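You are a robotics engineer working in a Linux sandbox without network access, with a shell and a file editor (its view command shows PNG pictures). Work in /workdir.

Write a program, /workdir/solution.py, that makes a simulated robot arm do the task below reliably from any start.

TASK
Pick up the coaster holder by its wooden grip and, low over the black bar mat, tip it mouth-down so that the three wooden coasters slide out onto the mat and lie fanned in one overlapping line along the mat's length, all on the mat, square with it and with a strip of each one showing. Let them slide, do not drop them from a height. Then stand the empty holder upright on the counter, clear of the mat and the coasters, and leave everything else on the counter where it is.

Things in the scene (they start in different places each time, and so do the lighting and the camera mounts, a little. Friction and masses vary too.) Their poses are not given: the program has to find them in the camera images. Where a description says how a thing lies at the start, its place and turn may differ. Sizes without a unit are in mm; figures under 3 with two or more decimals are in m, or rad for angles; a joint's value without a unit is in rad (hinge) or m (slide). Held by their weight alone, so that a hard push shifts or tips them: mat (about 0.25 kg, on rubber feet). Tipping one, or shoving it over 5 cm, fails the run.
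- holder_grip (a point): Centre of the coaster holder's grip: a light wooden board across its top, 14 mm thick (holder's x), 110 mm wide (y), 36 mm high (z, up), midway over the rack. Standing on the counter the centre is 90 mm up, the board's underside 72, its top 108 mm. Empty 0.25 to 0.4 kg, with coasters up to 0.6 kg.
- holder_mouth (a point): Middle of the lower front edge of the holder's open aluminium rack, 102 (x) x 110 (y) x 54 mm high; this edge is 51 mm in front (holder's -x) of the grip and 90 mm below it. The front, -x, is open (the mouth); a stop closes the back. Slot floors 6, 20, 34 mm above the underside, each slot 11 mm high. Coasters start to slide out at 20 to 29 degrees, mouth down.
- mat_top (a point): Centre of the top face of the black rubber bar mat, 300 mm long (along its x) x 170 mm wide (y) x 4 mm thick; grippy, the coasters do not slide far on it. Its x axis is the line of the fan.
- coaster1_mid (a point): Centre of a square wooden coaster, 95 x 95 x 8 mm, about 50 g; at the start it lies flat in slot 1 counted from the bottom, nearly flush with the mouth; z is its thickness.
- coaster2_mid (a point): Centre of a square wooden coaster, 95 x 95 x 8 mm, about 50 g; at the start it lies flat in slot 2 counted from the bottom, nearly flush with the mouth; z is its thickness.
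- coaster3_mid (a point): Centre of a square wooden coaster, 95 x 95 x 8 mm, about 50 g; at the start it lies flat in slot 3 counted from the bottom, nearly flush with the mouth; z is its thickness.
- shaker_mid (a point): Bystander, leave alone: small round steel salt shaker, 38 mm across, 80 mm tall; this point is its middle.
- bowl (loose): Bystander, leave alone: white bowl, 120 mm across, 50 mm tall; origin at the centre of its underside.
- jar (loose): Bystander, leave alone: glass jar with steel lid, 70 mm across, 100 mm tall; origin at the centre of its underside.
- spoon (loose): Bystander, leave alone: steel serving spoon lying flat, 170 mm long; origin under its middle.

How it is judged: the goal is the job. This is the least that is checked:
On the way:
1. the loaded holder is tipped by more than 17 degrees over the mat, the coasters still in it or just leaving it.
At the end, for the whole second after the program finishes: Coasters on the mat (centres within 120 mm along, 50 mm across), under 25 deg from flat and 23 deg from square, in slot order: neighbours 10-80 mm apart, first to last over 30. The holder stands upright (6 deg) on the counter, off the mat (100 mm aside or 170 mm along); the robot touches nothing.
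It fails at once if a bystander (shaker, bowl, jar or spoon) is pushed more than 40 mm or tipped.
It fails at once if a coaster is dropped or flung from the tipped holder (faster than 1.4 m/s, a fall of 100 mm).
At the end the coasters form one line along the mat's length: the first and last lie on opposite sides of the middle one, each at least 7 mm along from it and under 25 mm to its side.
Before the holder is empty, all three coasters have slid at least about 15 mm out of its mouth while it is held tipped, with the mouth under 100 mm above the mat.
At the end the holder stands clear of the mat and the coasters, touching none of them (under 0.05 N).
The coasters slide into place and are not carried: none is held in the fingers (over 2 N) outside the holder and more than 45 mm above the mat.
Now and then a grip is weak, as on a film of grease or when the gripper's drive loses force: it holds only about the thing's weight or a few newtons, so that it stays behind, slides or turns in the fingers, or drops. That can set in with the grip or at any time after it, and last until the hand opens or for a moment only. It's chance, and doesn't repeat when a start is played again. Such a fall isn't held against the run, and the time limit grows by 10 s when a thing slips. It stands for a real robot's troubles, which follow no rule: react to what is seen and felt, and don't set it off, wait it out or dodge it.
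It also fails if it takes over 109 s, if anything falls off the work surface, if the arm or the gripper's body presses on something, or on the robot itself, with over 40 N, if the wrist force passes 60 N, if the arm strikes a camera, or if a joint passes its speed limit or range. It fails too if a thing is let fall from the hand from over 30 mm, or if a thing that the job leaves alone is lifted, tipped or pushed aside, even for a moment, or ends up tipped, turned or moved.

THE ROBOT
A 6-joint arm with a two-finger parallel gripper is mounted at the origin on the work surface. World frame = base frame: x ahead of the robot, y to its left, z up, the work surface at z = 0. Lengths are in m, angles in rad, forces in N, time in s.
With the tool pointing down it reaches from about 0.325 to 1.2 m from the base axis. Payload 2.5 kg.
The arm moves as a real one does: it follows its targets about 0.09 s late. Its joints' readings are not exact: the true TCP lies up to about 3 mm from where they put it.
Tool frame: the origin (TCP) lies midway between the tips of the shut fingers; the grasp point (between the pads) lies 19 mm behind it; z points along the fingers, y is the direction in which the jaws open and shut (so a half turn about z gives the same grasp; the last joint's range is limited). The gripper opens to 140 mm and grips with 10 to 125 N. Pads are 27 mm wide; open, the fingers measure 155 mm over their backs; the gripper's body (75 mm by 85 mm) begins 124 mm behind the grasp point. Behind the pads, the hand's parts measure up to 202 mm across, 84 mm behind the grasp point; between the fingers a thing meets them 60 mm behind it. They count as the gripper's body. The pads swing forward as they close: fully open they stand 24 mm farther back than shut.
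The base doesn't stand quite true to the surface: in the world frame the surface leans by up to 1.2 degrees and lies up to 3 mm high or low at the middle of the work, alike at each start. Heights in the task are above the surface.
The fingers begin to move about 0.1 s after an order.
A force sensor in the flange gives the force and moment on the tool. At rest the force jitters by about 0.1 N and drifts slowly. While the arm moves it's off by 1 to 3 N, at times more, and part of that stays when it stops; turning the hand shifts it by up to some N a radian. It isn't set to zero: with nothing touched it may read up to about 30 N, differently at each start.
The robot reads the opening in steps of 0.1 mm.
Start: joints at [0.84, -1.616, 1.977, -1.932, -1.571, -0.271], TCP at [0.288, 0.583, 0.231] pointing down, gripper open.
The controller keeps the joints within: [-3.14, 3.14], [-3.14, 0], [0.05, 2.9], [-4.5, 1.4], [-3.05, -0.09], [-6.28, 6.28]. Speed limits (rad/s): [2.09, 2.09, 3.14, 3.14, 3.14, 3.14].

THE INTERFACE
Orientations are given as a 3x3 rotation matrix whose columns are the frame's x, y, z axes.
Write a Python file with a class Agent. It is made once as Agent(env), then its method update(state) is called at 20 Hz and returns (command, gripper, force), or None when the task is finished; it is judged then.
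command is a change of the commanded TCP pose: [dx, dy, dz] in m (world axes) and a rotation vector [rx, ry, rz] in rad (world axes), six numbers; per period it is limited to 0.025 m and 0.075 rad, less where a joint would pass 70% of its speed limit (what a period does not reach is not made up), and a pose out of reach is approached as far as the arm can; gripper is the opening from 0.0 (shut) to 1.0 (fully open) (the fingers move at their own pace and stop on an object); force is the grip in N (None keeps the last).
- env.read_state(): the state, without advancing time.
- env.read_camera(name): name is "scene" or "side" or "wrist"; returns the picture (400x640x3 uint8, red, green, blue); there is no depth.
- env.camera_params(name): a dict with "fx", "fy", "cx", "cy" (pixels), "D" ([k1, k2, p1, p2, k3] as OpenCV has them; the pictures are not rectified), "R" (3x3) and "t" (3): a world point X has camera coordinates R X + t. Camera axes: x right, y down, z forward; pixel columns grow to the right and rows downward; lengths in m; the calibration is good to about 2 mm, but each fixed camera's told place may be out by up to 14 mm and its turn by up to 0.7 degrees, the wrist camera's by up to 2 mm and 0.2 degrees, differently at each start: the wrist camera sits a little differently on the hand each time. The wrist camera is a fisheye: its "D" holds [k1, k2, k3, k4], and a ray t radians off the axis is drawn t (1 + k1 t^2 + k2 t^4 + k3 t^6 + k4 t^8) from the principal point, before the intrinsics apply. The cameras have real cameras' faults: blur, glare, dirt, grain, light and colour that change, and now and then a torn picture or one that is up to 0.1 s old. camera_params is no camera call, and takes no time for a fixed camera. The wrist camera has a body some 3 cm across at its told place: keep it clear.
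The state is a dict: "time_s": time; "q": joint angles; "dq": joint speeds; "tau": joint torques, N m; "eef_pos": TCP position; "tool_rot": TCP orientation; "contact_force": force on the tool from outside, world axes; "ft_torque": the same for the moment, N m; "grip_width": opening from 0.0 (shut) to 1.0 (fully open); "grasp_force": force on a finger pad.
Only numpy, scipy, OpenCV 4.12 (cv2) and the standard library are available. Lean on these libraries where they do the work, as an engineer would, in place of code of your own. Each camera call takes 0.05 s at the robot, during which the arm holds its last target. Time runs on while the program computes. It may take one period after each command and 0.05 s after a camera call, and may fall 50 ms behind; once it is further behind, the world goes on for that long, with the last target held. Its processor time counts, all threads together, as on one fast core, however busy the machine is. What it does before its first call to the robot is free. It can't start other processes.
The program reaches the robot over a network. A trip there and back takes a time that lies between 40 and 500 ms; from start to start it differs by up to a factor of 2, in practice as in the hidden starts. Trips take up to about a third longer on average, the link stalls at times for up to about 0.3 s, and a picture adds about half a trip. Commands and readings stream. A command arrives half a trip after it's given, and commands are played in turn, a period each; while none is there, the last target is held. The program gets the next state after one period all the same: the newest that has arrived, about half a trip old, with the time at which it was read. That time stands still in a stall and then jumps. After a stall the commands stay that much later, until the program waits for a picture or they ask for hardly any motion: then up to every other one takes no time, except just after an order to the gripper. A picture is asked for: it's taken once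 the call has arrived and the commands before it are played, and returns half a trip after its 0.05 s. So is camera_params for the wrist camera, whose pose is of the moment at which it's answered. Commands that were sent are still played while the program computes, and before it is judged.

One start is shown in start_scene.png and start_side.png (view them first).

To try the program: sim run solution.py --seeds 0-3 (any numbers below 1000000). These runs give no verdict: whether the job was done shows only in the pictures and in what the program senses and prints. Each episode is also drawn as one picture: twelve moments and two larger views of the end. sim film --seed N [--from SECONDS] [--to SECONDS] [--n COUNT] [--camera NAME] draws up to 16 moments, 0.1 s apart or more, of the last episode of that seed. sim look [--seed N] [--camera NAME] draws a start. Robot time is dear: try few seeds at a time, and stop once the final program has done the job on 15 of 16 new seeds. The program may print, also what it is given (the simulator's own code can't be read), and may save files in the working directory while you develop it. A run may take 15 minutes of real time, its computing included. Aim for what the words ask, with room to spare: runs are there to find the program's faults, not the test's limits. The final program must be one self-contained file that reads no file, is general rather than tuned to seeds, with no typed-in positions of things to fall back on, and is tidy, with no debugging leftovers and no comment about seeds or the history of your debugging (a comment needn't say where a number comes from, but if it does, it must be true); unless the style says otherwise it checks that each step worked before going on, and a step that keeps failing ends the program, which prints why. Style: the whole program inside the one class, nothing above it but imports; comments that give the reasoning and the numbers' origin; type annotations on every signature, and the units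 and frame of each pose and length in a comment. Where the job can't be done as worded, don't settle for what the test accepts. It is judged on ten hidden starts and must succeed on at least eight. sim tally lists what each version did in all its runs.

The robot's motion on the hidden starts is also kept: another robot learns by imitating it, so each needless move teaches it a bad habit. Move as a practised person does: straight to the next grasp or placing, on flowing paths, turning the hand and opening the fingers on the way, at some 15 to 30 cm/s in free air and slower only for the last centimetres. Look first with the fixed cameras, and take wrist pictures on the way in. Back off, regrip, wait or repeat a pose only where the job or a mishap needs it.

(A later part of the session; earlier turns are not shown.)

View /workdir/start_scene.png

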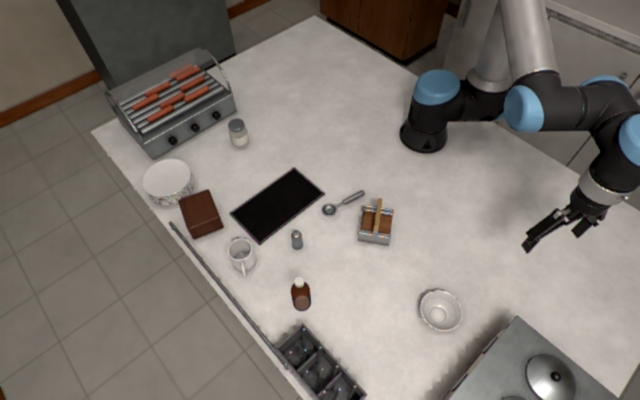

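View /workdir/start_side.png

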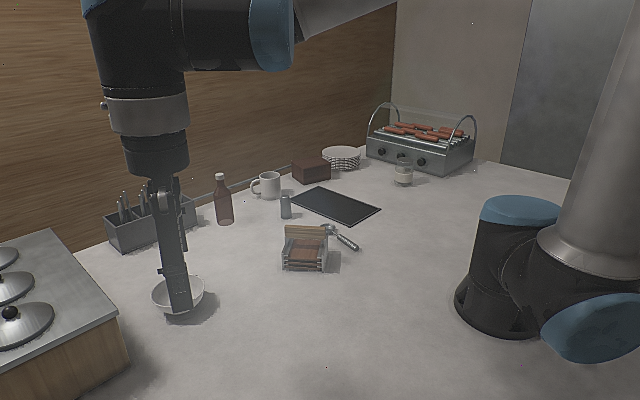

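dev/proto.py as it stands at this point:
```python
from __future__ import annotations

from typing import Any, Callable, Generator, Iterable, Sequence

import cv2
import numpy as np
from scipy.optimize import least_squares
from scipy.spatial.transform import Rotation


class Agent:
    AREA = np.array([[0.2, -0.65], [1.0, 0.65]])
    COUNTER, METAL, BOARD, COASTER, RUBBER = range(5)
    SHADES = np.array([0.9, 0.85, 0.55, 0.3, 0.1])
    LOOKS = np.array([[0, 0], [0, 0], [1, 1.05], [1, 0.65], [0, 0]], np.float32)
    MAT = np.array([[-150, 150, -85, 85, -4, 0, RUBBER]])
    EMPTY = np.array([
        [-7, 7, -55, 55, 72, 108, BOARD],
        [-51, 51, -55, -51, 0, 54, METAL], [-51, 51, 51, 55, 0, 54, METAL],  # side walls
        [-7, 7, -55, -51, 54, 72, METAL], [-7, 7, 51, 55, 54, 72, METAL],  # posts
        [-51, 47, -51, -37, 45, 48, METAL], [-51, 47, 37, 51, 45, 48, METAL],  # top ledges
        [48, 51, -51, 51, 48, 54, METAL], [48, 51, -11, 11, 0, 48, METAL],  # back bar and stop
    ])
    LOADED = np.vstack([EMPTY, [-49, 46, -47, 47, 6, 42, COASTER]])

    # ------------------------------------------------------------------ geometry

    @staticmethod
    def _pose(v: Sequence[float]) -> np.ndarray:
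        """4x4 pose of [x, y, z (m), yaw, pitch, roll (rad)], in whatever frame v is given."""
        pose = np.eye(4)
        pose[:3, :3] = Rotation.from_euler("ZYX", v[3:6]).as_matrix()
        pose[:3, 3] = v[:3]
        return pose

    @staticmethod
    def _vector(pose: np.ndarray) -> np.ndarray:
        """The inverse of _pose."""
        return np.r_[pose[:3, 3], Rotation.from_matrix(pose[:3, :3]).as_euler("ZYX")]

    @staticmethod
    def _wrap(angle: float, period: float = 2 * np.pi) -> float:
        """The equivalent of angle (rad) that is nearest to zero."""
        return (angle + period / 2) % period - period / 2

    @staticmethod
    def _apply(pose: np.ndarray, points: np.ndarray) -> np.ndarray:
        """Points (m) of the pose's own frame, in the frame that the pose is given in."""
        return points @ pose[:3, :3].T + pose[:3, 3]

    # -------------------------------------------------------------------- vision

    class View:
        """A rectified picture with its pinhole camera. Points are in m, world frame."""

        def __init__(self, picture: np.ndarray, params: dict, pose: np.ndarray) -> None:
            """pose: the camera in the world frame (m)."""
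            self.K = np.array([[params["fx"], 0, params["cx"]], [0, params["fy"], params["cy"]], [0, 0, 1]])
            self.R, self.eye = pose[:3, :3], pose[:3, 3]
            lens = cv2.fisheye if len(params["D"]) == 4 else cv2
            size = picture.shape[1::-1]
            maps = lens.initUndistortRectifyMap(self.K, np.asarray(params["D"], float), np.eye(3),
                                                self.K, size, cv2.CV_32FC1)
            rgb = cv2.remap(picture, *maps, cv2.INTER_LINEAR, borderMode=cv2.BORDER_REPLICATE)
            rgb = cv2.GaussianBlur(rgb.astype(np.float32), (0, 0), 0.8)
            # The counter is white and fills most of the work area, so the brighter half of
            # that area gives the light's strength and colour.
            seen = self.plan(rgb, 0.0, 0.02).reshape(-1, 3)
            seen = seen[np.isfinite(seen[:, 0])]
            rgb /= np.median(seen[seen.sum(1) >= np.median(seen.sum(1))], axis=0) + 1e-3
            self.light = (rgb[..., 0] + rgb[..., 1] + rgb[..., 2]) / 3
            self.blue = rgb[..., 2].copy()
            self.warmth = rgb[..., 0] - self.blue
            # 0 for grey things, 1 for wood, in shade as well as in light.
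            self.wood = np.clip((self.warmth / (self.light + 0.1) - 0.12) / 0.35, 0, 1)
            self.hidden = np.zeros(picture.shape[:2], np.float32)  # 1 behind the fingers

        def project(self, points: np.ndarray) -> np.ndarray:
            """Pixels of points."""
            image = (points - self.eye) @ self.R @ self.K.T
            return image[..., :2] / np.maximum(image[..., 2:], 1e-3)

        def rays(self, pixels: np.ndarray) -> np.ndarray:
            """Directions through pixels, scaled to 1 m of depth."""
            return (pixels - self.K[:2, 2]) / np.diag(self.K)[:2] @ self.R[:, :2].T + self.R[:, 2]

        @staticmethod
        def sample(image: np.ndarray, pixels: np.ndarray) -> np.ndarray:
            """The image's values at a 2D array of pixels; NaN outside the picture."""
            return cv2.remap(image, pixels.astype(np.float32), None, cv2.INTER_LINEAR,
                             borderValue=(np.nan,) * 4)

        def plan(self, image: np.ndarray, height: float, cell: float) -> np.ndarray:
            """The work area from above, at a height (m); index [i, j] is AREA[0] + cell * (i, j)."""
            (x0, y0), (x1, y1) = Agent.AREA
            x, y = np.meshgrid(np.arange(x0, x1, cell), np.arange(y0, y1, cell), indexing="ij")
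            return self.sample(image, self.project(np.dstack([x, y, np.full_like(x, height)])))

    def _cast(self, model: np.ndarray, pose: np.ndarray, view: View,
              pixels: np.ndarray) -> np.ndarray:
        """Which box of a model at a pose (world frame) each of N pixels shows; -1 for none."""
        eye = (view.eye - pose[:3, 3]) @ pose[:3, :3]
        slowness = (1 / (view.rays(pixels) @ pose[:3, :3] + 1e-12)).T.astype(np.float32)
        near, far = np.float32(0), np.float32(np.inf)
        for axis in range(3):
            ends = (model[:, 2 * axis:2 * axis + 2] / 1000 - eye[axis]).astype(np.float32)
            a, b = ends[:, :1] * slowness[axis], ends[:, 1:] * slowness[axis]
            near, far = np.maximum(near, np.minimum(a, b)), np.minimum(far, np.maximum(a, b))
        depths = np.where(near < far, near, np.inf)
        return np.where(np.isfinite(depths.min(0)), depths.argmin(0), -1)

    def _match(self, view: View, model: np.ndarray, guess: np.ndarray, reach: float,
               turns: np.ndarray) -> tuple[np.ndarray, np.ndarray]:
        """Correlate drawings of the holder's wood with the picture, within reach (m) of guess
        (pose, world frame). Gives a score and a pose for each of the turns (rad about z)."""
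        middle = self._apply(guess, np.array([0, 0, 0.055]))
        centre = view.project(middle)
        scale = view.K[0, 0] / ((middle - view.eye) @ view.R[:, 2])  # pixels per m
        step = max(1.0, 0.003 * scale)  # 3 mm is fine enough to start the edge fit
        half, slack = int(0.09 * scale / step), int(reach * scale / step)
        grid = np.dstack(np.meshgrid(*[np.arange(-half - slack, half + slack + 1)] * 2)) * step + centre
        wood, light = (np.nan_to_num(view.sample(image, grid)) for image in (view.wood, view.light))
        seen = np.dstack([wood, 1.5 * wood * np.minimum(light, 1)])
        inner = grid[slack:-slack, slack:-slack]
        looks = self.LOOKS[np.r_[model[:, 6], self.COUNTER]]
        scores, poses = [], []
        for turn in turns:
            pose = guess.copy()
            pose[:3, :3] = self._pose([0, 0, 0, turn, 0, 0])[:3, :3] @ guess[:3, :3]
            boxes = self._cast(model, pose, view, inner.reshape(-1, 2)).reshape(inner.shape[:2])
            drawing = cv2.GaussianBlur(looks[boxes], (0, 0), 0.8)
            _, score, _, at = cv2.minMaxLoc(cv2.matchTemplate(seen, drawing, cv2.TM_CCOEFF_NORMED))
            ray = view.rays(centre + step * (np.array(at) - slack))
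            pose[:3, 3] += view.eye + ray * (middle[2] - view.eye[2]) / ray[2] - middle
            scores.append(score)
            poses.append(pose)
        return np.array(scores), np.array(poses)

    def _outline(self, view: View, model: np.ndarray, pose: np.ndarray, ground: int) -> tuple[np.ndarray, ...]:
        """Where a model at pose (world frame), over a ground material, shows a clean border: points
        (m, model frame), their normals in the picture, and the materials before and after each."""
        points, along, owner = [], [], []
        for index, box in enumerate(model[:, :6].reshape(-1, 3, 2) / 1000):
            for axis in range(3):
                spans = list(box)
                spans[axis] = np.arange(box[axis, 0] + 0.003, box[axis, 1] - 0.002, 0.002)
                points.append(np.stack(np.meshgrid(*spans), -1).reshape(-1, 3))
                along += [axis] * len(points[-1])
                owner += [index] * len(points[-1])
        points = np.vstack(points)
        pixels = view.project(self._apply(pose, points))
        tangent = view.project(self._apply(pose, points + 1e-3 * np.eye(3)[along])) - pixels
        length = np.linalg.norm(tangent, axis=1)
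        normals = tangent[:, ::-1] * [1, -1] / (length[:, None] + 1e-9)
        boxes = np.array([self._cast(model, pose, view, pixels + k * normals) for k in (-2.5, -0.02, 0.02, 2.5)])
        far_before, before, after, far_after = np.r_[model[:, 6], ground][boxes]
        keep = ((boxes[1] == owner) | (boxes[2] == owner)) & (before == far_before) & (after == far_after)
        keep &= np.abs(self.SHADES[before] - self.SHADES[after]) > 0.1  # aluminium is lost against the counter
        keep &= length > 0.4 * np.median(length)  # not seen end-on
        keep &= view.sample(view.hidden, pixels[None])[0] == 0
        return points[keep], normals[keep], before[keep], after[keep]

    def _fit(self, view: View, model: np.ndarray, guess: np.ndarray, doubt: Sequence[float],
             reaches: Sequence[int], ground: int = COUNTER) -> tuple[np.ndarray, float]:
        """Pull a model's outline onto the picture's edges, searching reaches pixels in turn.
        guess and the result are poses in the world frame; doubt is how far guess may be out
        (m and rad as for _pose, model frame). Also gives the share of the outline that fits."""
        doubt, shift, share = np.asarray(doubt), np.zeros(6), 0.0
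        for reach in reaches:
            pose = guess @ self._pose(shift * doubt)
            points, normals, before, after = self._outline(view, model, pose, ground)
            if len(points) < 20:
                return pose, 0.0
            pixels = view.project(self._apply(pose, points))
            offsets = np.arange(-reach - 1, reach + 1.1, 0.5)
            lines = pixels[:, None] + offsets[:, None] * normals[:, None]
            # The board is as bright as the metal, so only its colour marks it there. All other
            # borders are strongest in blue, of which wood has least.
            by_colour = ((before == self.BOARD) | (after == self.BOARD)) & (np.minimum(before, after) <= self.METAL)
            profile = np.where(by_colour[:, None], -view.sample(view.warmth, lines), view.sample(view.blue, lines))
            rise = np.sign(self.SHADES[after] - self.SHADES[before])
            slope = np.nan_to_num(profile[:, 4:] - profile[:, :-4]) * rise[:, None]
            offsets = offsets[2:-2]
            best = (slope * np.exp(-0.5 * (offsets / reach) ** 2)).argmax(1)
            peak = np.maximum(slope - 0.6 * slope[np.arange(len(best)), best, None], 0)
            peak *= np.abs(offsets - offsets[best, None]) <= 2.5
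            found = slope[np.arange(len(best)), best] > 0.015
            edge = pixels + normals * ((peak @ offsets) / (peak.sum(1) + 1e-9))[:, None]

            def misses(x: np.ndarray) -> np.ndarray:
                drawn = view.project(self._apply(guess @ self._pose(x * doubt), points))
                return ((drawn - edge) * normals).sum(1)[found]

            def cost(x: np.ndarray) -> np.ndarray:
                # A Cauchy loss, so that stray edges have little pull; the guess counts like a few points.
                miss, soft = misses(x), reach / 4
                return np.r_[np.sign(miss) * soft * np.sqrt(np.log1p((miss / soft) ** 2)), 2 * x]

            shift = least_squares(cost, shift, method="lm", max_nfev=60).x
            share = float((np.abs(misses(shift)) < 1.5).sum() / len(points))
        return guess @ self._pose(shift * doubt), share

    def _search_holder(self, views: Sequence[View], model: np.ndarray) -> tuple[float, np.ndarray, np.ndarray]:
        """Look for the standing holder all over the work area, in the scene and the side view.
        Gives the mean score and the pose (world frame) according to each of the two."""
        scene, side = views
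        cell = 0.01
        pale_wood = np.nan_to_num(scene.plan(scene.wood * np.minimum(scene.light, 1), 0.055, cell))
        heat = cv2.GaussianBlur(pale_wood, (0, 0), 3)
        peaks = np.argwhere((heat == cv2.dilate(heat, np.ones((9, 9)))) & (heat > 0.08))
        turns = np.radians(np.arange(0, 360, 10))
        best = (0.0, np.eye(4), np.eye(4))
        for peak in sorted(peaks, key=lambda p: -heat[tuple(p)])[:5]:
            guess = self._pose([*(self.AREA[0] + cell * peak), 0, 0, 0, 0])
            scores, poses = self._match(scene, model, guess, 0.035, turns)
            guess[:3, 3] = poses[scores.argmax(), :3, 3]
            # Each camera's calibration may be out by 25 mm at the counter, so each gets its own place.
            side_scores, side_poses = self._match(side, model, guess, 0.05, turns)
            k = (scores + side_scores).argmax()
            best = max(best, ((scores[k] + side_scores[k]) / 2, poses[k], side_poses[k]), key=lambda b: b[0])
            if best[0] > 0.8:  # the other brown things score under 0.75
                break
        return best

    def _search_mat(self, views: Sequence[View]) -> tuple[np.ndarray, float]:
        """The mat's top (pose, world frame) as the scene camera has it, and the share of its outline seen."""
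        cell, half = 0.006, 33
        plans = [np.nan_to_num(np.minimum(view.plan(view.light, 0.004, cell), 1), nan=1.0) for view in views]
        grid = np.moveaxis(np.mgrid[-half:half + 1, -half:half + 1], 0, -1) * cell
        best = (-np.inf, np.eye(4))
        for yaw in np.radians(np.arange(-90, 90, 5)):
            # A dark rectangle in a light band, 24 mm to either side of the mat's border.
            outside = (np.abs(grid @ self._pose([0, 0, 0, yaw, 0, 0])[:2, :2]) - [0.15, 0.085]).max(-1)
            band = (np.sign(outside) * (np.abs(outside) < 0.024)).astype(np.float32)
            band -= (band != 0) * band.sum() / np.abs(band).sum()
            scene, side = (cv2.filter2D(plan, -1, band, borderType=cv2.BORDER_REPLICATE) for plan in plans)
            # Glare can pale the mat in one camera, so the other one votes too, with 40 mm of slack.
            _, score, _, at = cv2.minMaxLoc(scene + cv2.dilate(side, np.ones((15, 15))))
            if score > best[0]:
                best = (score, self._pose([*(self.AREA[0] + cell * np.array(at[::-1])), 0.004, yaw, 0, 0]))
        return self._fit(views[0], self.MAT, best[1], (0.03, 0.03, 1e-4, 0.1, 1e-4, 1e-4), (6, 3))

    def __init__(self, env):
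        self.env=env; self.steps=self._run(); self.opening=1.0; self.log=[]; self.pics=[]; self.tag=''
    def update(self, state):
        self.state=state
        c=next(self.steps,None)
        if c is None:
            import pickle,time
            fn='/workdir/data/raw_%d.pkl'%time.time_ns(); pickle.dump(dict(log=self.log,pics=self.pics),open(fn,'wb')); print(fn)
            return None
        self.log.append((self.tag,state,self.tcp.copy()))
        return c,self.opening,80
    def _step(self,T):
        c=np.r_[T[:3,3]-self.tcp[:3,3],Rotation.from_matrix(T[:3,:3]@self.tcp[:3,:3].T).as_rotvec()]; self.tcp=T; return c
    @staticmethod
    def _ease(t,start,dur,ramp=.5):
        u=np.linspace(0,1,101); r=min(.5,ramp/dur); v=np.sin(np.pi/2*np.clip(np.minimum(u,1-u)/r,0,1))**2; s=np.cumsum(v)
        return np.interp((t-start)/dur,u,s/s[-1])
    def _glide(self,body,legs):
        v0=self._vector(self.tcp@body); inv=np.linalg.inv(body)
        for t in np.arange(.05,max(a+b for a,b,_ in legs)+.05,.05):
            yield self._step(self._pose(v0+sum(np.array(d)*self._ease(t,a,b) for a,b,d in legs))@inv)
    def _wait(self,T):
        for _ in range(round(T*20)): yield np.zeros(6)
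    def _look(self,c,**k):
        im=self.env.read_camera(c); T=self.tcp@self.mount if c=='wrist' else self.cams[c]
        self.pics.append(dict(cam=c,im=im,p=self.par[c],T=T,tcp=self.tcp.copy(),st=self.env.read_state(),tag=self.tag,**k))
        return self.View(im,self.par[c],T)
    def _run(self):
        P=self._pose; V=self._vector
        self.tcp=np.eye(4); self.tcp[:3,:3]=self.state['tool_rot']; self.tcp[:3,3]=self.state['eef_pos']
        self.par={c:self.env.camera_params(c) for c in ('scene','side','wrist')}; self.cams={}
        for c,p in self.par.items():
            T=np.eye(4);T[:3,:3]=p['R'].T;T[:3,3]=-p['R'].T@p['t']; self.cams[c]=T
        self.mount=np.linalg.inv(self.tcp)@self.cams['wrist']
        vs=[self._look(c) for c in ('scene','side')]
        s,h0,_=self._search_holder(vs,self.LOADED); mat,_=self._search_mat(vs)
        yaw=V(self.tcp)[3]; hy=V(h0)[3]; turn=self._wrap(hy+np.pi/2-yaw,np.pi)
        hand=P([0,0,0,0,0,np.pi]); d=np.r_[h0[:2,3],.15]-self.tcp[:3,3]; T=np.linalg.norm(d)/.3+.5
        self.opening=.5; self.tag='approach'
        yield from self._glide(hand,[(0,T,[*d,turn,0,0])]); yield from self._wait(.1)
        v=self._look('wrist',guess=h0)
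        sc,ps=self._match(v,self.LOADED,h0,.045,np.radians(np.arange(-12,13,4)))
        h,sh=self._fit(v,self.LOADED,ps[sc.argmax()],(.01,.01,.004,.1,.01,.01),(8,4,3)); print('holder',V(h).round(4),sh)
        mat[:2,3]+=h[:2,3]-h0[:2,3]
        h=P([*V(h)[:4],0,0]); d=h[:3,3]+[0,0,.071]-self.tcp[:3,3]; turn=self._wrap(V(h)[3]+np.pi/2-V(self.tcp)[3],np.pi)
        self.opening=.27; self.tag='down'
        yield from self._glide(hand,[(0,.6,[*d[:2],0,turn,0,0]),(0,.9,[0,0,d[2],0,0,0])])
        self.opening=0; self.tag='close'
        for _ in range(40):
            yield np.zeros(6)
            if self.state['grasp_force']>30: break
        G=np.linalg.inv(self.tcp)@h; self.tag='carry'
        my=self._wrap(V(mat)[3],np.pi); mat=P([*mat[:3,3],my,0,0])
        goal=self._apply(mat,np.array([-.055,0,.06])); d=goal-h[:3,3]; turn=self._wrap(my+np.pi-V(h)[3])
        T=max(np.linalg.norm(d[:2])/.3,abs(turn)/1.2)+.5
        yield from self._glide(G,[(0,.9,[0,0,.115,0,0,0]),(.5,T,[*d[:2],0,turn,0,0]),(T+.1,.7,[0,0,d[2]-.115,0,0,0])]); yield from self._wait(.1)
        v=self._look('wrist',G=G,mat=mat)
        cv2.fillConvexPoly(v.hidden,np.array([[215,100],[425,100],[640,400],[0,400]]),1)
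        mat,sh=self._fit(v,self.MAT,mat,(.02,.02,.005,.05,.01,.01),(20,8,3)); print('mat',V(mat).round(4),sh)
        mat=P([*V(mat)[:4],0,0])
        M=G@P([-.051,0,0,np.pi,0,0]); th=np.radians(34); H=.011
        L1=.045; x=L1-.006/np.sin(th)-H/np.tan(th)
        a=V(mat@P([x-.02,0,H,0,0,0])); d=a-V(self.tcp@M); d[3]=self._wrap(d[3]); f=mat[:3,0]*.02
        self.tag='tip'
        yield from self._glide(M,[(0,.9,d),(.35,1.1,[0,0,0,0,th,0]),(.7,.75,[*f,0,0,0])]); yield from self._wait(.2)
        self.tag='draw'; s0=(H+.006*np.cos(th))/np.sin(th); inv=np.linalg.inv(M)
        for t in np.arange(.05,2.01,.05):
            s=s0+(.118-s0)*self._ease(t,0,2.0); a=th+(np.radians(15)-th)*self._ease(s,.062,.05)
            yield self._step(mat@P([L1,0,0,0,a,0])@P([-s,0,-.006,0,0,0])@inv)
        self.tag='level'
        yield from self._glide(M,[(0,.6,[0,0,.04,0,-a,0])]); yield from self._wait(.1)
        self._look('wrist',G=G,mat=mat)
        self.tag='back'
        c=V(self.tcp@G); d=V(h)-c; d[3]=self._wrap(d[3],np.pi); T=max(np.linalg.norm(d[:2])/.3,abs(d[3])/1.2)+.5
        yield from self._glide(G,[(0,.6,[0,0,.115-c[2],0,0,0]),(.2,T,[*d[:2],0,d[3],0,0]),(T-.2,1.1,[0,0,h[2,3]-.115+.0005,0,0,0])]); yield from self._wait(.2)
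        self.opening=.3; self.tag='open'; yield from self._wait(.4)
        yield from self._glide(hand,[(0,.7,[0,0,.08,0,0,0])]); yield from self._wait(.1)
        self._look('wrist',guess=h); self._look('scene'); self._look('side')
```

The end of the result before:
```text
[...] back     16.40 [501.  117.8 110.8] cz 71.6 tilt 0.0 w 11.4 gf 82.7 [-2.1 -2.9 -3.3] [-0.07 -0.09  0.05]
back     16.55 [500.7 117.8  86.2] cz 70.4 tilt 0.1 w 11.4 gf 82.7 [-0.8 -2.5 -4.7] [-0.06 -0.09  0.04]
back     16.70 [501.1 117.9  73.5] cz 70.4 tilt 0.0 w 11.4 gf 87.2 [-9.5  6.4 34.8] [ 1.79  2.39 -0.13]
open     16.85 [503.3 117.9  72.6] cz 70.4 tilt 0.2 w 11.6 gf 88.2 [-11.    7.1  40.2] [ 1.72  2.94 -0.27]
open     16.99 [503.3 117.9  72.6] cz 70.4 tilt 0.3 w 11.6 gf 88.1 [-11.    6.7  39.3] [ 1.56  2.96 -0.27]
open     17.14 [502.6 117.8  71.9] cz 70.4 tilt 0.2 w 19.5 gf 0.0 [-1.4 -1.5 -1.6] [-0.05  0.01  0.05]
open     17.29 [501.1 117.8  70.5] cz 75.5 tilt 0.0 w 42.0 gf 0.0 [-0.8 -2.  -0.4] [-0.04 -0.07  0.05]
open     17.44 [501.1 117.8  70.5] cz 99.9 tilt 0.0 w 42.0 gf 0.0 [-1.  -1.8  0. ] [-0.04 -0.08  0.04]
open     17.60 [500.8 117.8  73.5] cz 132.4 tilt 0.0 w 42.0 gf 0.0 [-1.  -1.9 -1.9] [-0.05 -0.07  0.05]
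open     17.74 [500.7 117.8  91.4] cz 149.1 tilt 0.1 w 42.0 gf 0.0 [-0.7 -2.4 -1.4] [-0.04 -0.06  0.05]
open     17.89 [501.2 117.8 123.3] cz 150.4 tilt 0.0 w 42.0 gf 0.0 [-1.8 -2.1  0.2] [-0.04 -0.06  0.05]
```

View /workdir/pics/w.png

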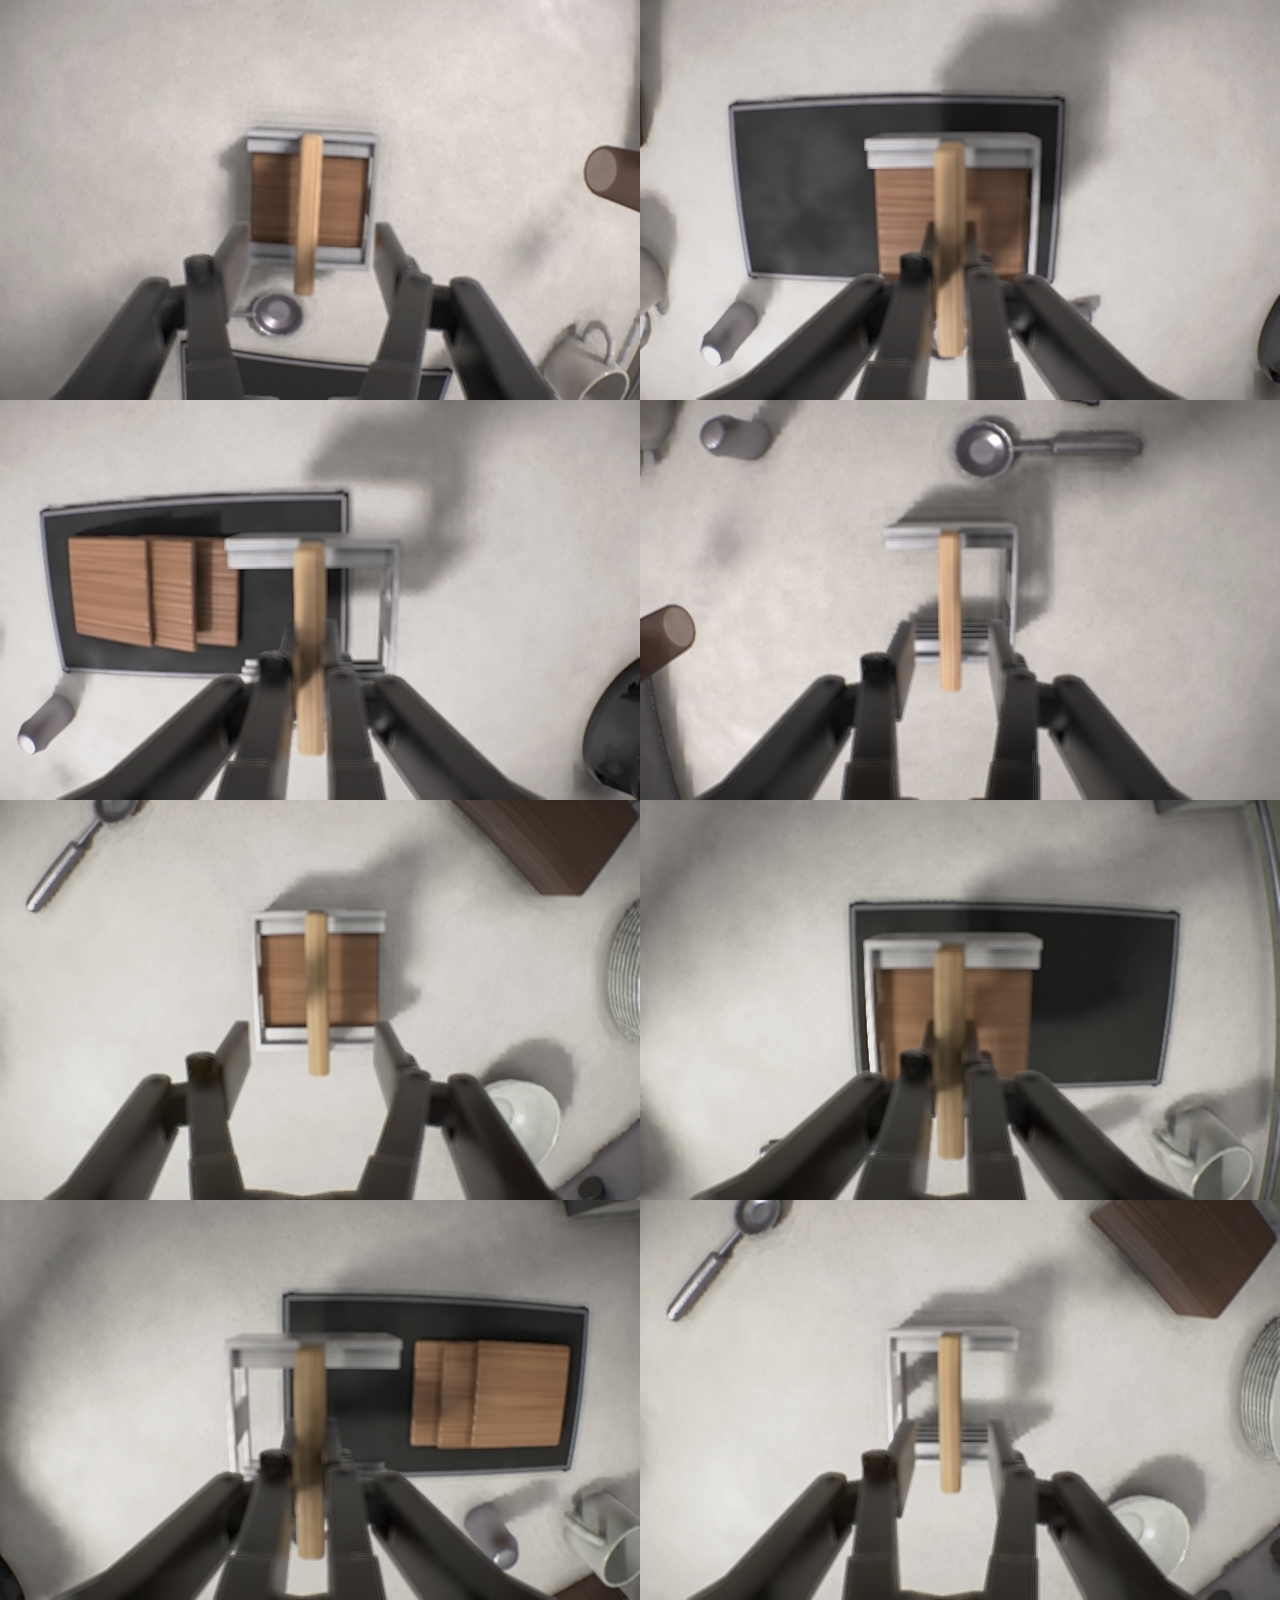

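```bash
cd /workdir; sim film --seed 3 --from 10.4 --to 13.6 --n 16 --camera wrist
cd dev; cat > touch.txt <<'E'
    def _touch(self,xy,z0):
        hand=self._pose([0,0,0,0,0,np.pi]); d=np.r_[xy,.15]-self.tcp[:3,3]
        yield from self._glide(hand,[(0,np.linalg.norm(d)/.3+.5,[*d,0,0,0])]); yield from self._glide(hand,[(0,1.,[0,0,z0-.15,0,0,0])]); yield from self._wait(.5)
        f0=self.state['contact_force'][2]; z=None
        for _ in range(120):
            T=self.tcp.copy();T[2,3]-=.0002; yield self._step(T)
            if self.state['contact_force'][2]-f0>2: z=self.state['eef_pos'][2]; break
        print('touch',xy,z)
        yield from self._glide(hand,[(0,.8,[0,0,.15-self.tcp[2,3],0,0,0])])
E
python3 - <<'E'
m=open('motion0.txt').read(); a=m.index("        yaw=V(self.tcp)[3]; hy")
m=m[:a]+'''        self.opening=0
        for xy in ([.35,.42],[.68,.33],[.42,.17]): yield from self._touch(np.array(xy),.012)
        yield from self._touch(mat[:2,3],.015)
        for xy in ([.35,-.38],[.7,-.33]): yield from self._touch(np.array(xy),.012)
'''
m=m.replace('([.35,.42],[.68,.33],[.42,.17])','([.35,.42],[.66,.33])')
open('touch.py','w').write(open('head.txt').read()+open('vision.txt').read()+m+open('touch.txt').read())
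E
cd ..; sim run dev/touch.py --seeds 3 | grep -v drawn; rm -f data/raw*
```

```text
picture: /workdir/pics/part_0_3.png
seed 3: stopped at 8.19 s: the force at the wrist passed 60 N (8.19 s, 0.25 s of it while the program computed)
  peaks (forces smoothed over 0.04 s; joint_speed as a share of its limit): {'wrist_N': 60.7, 'joint_speed': 0.22}
  printed:
    touch [0.35 0.42] -0.0036186392385968574
1 run
```

View /workdir/pics/part_0_3.png

```bash
cd /workdir; sed -i "s/T\[2,3\]-=.0002/T[2,3]-=.0001/; s/range(120)/range(200)/; s/        print('touch',xy,z)/        print('touch',xy,z); T=self.tcp.copy();T[2,3]+=.002; yield self._step(T)/; s/(\[.35,.42\],\[.66,.33\])/([.66,.33],)/; s/np.array(xy),.012/np.array(xy),.009/; s/mat\[:2,3\],.015/mat[:2,3],.011/" dev/touch.py; sim run dev/touch.py --seeds 3 | grep -v drawn; rm -f data/raw*
```

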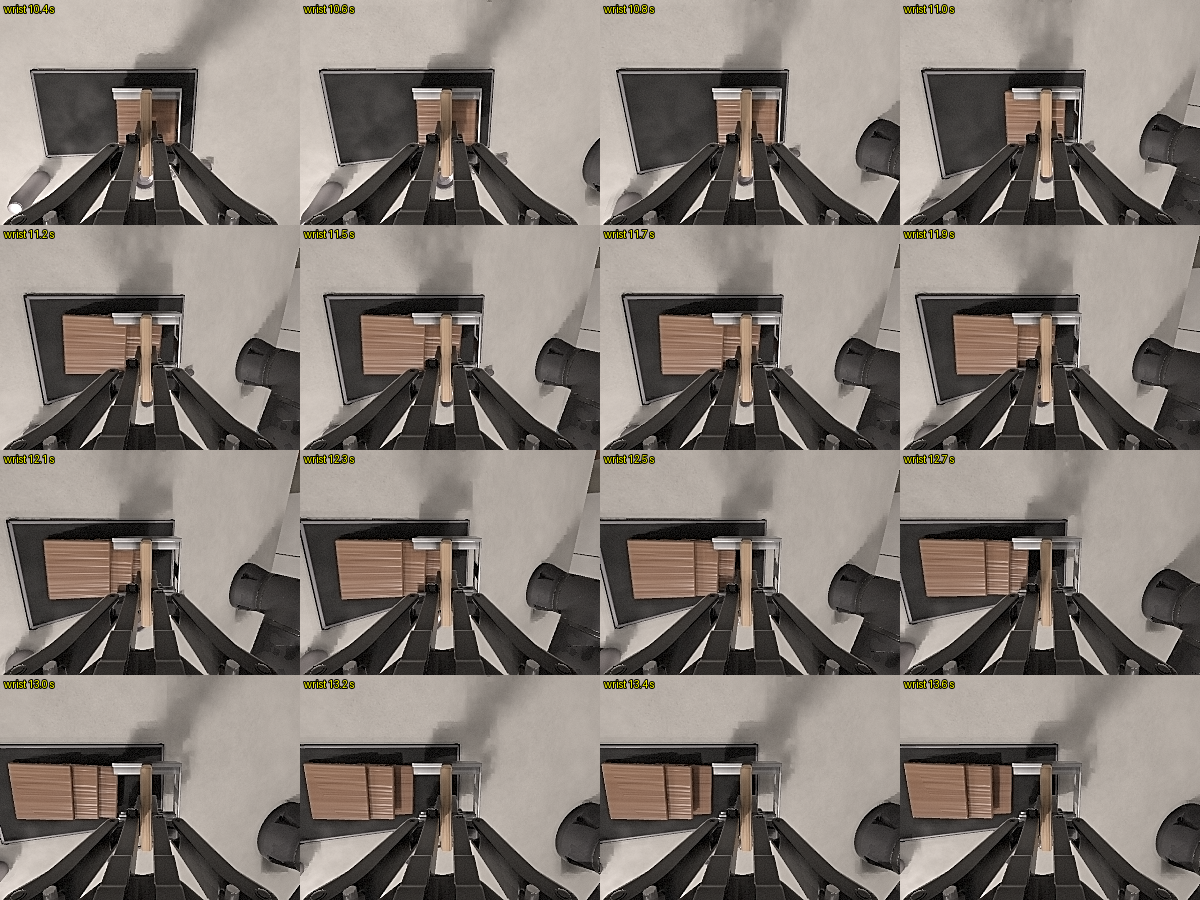

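```text
seed 3: ran (26.09 s, 0.26 s of it while the program computed)
  peaks (forces smoothed over 0.04 s; joint_speed as a share of its limit): {'wrist_N': 34.15, 'joint_speed': 0.29}
  printed:
    touch [0.66 0.33] -0.0006515697658921044
    touch [ 0.54823255 -0.144612  ] 0.010168736385092796
    touch [ 0.35 -0.38] 0.008752522188476396
    touch [ 0.7  -0.33] 0.009474489451693872
    /workdir/data/raw_1799222120833270866.pkl
1 run
```

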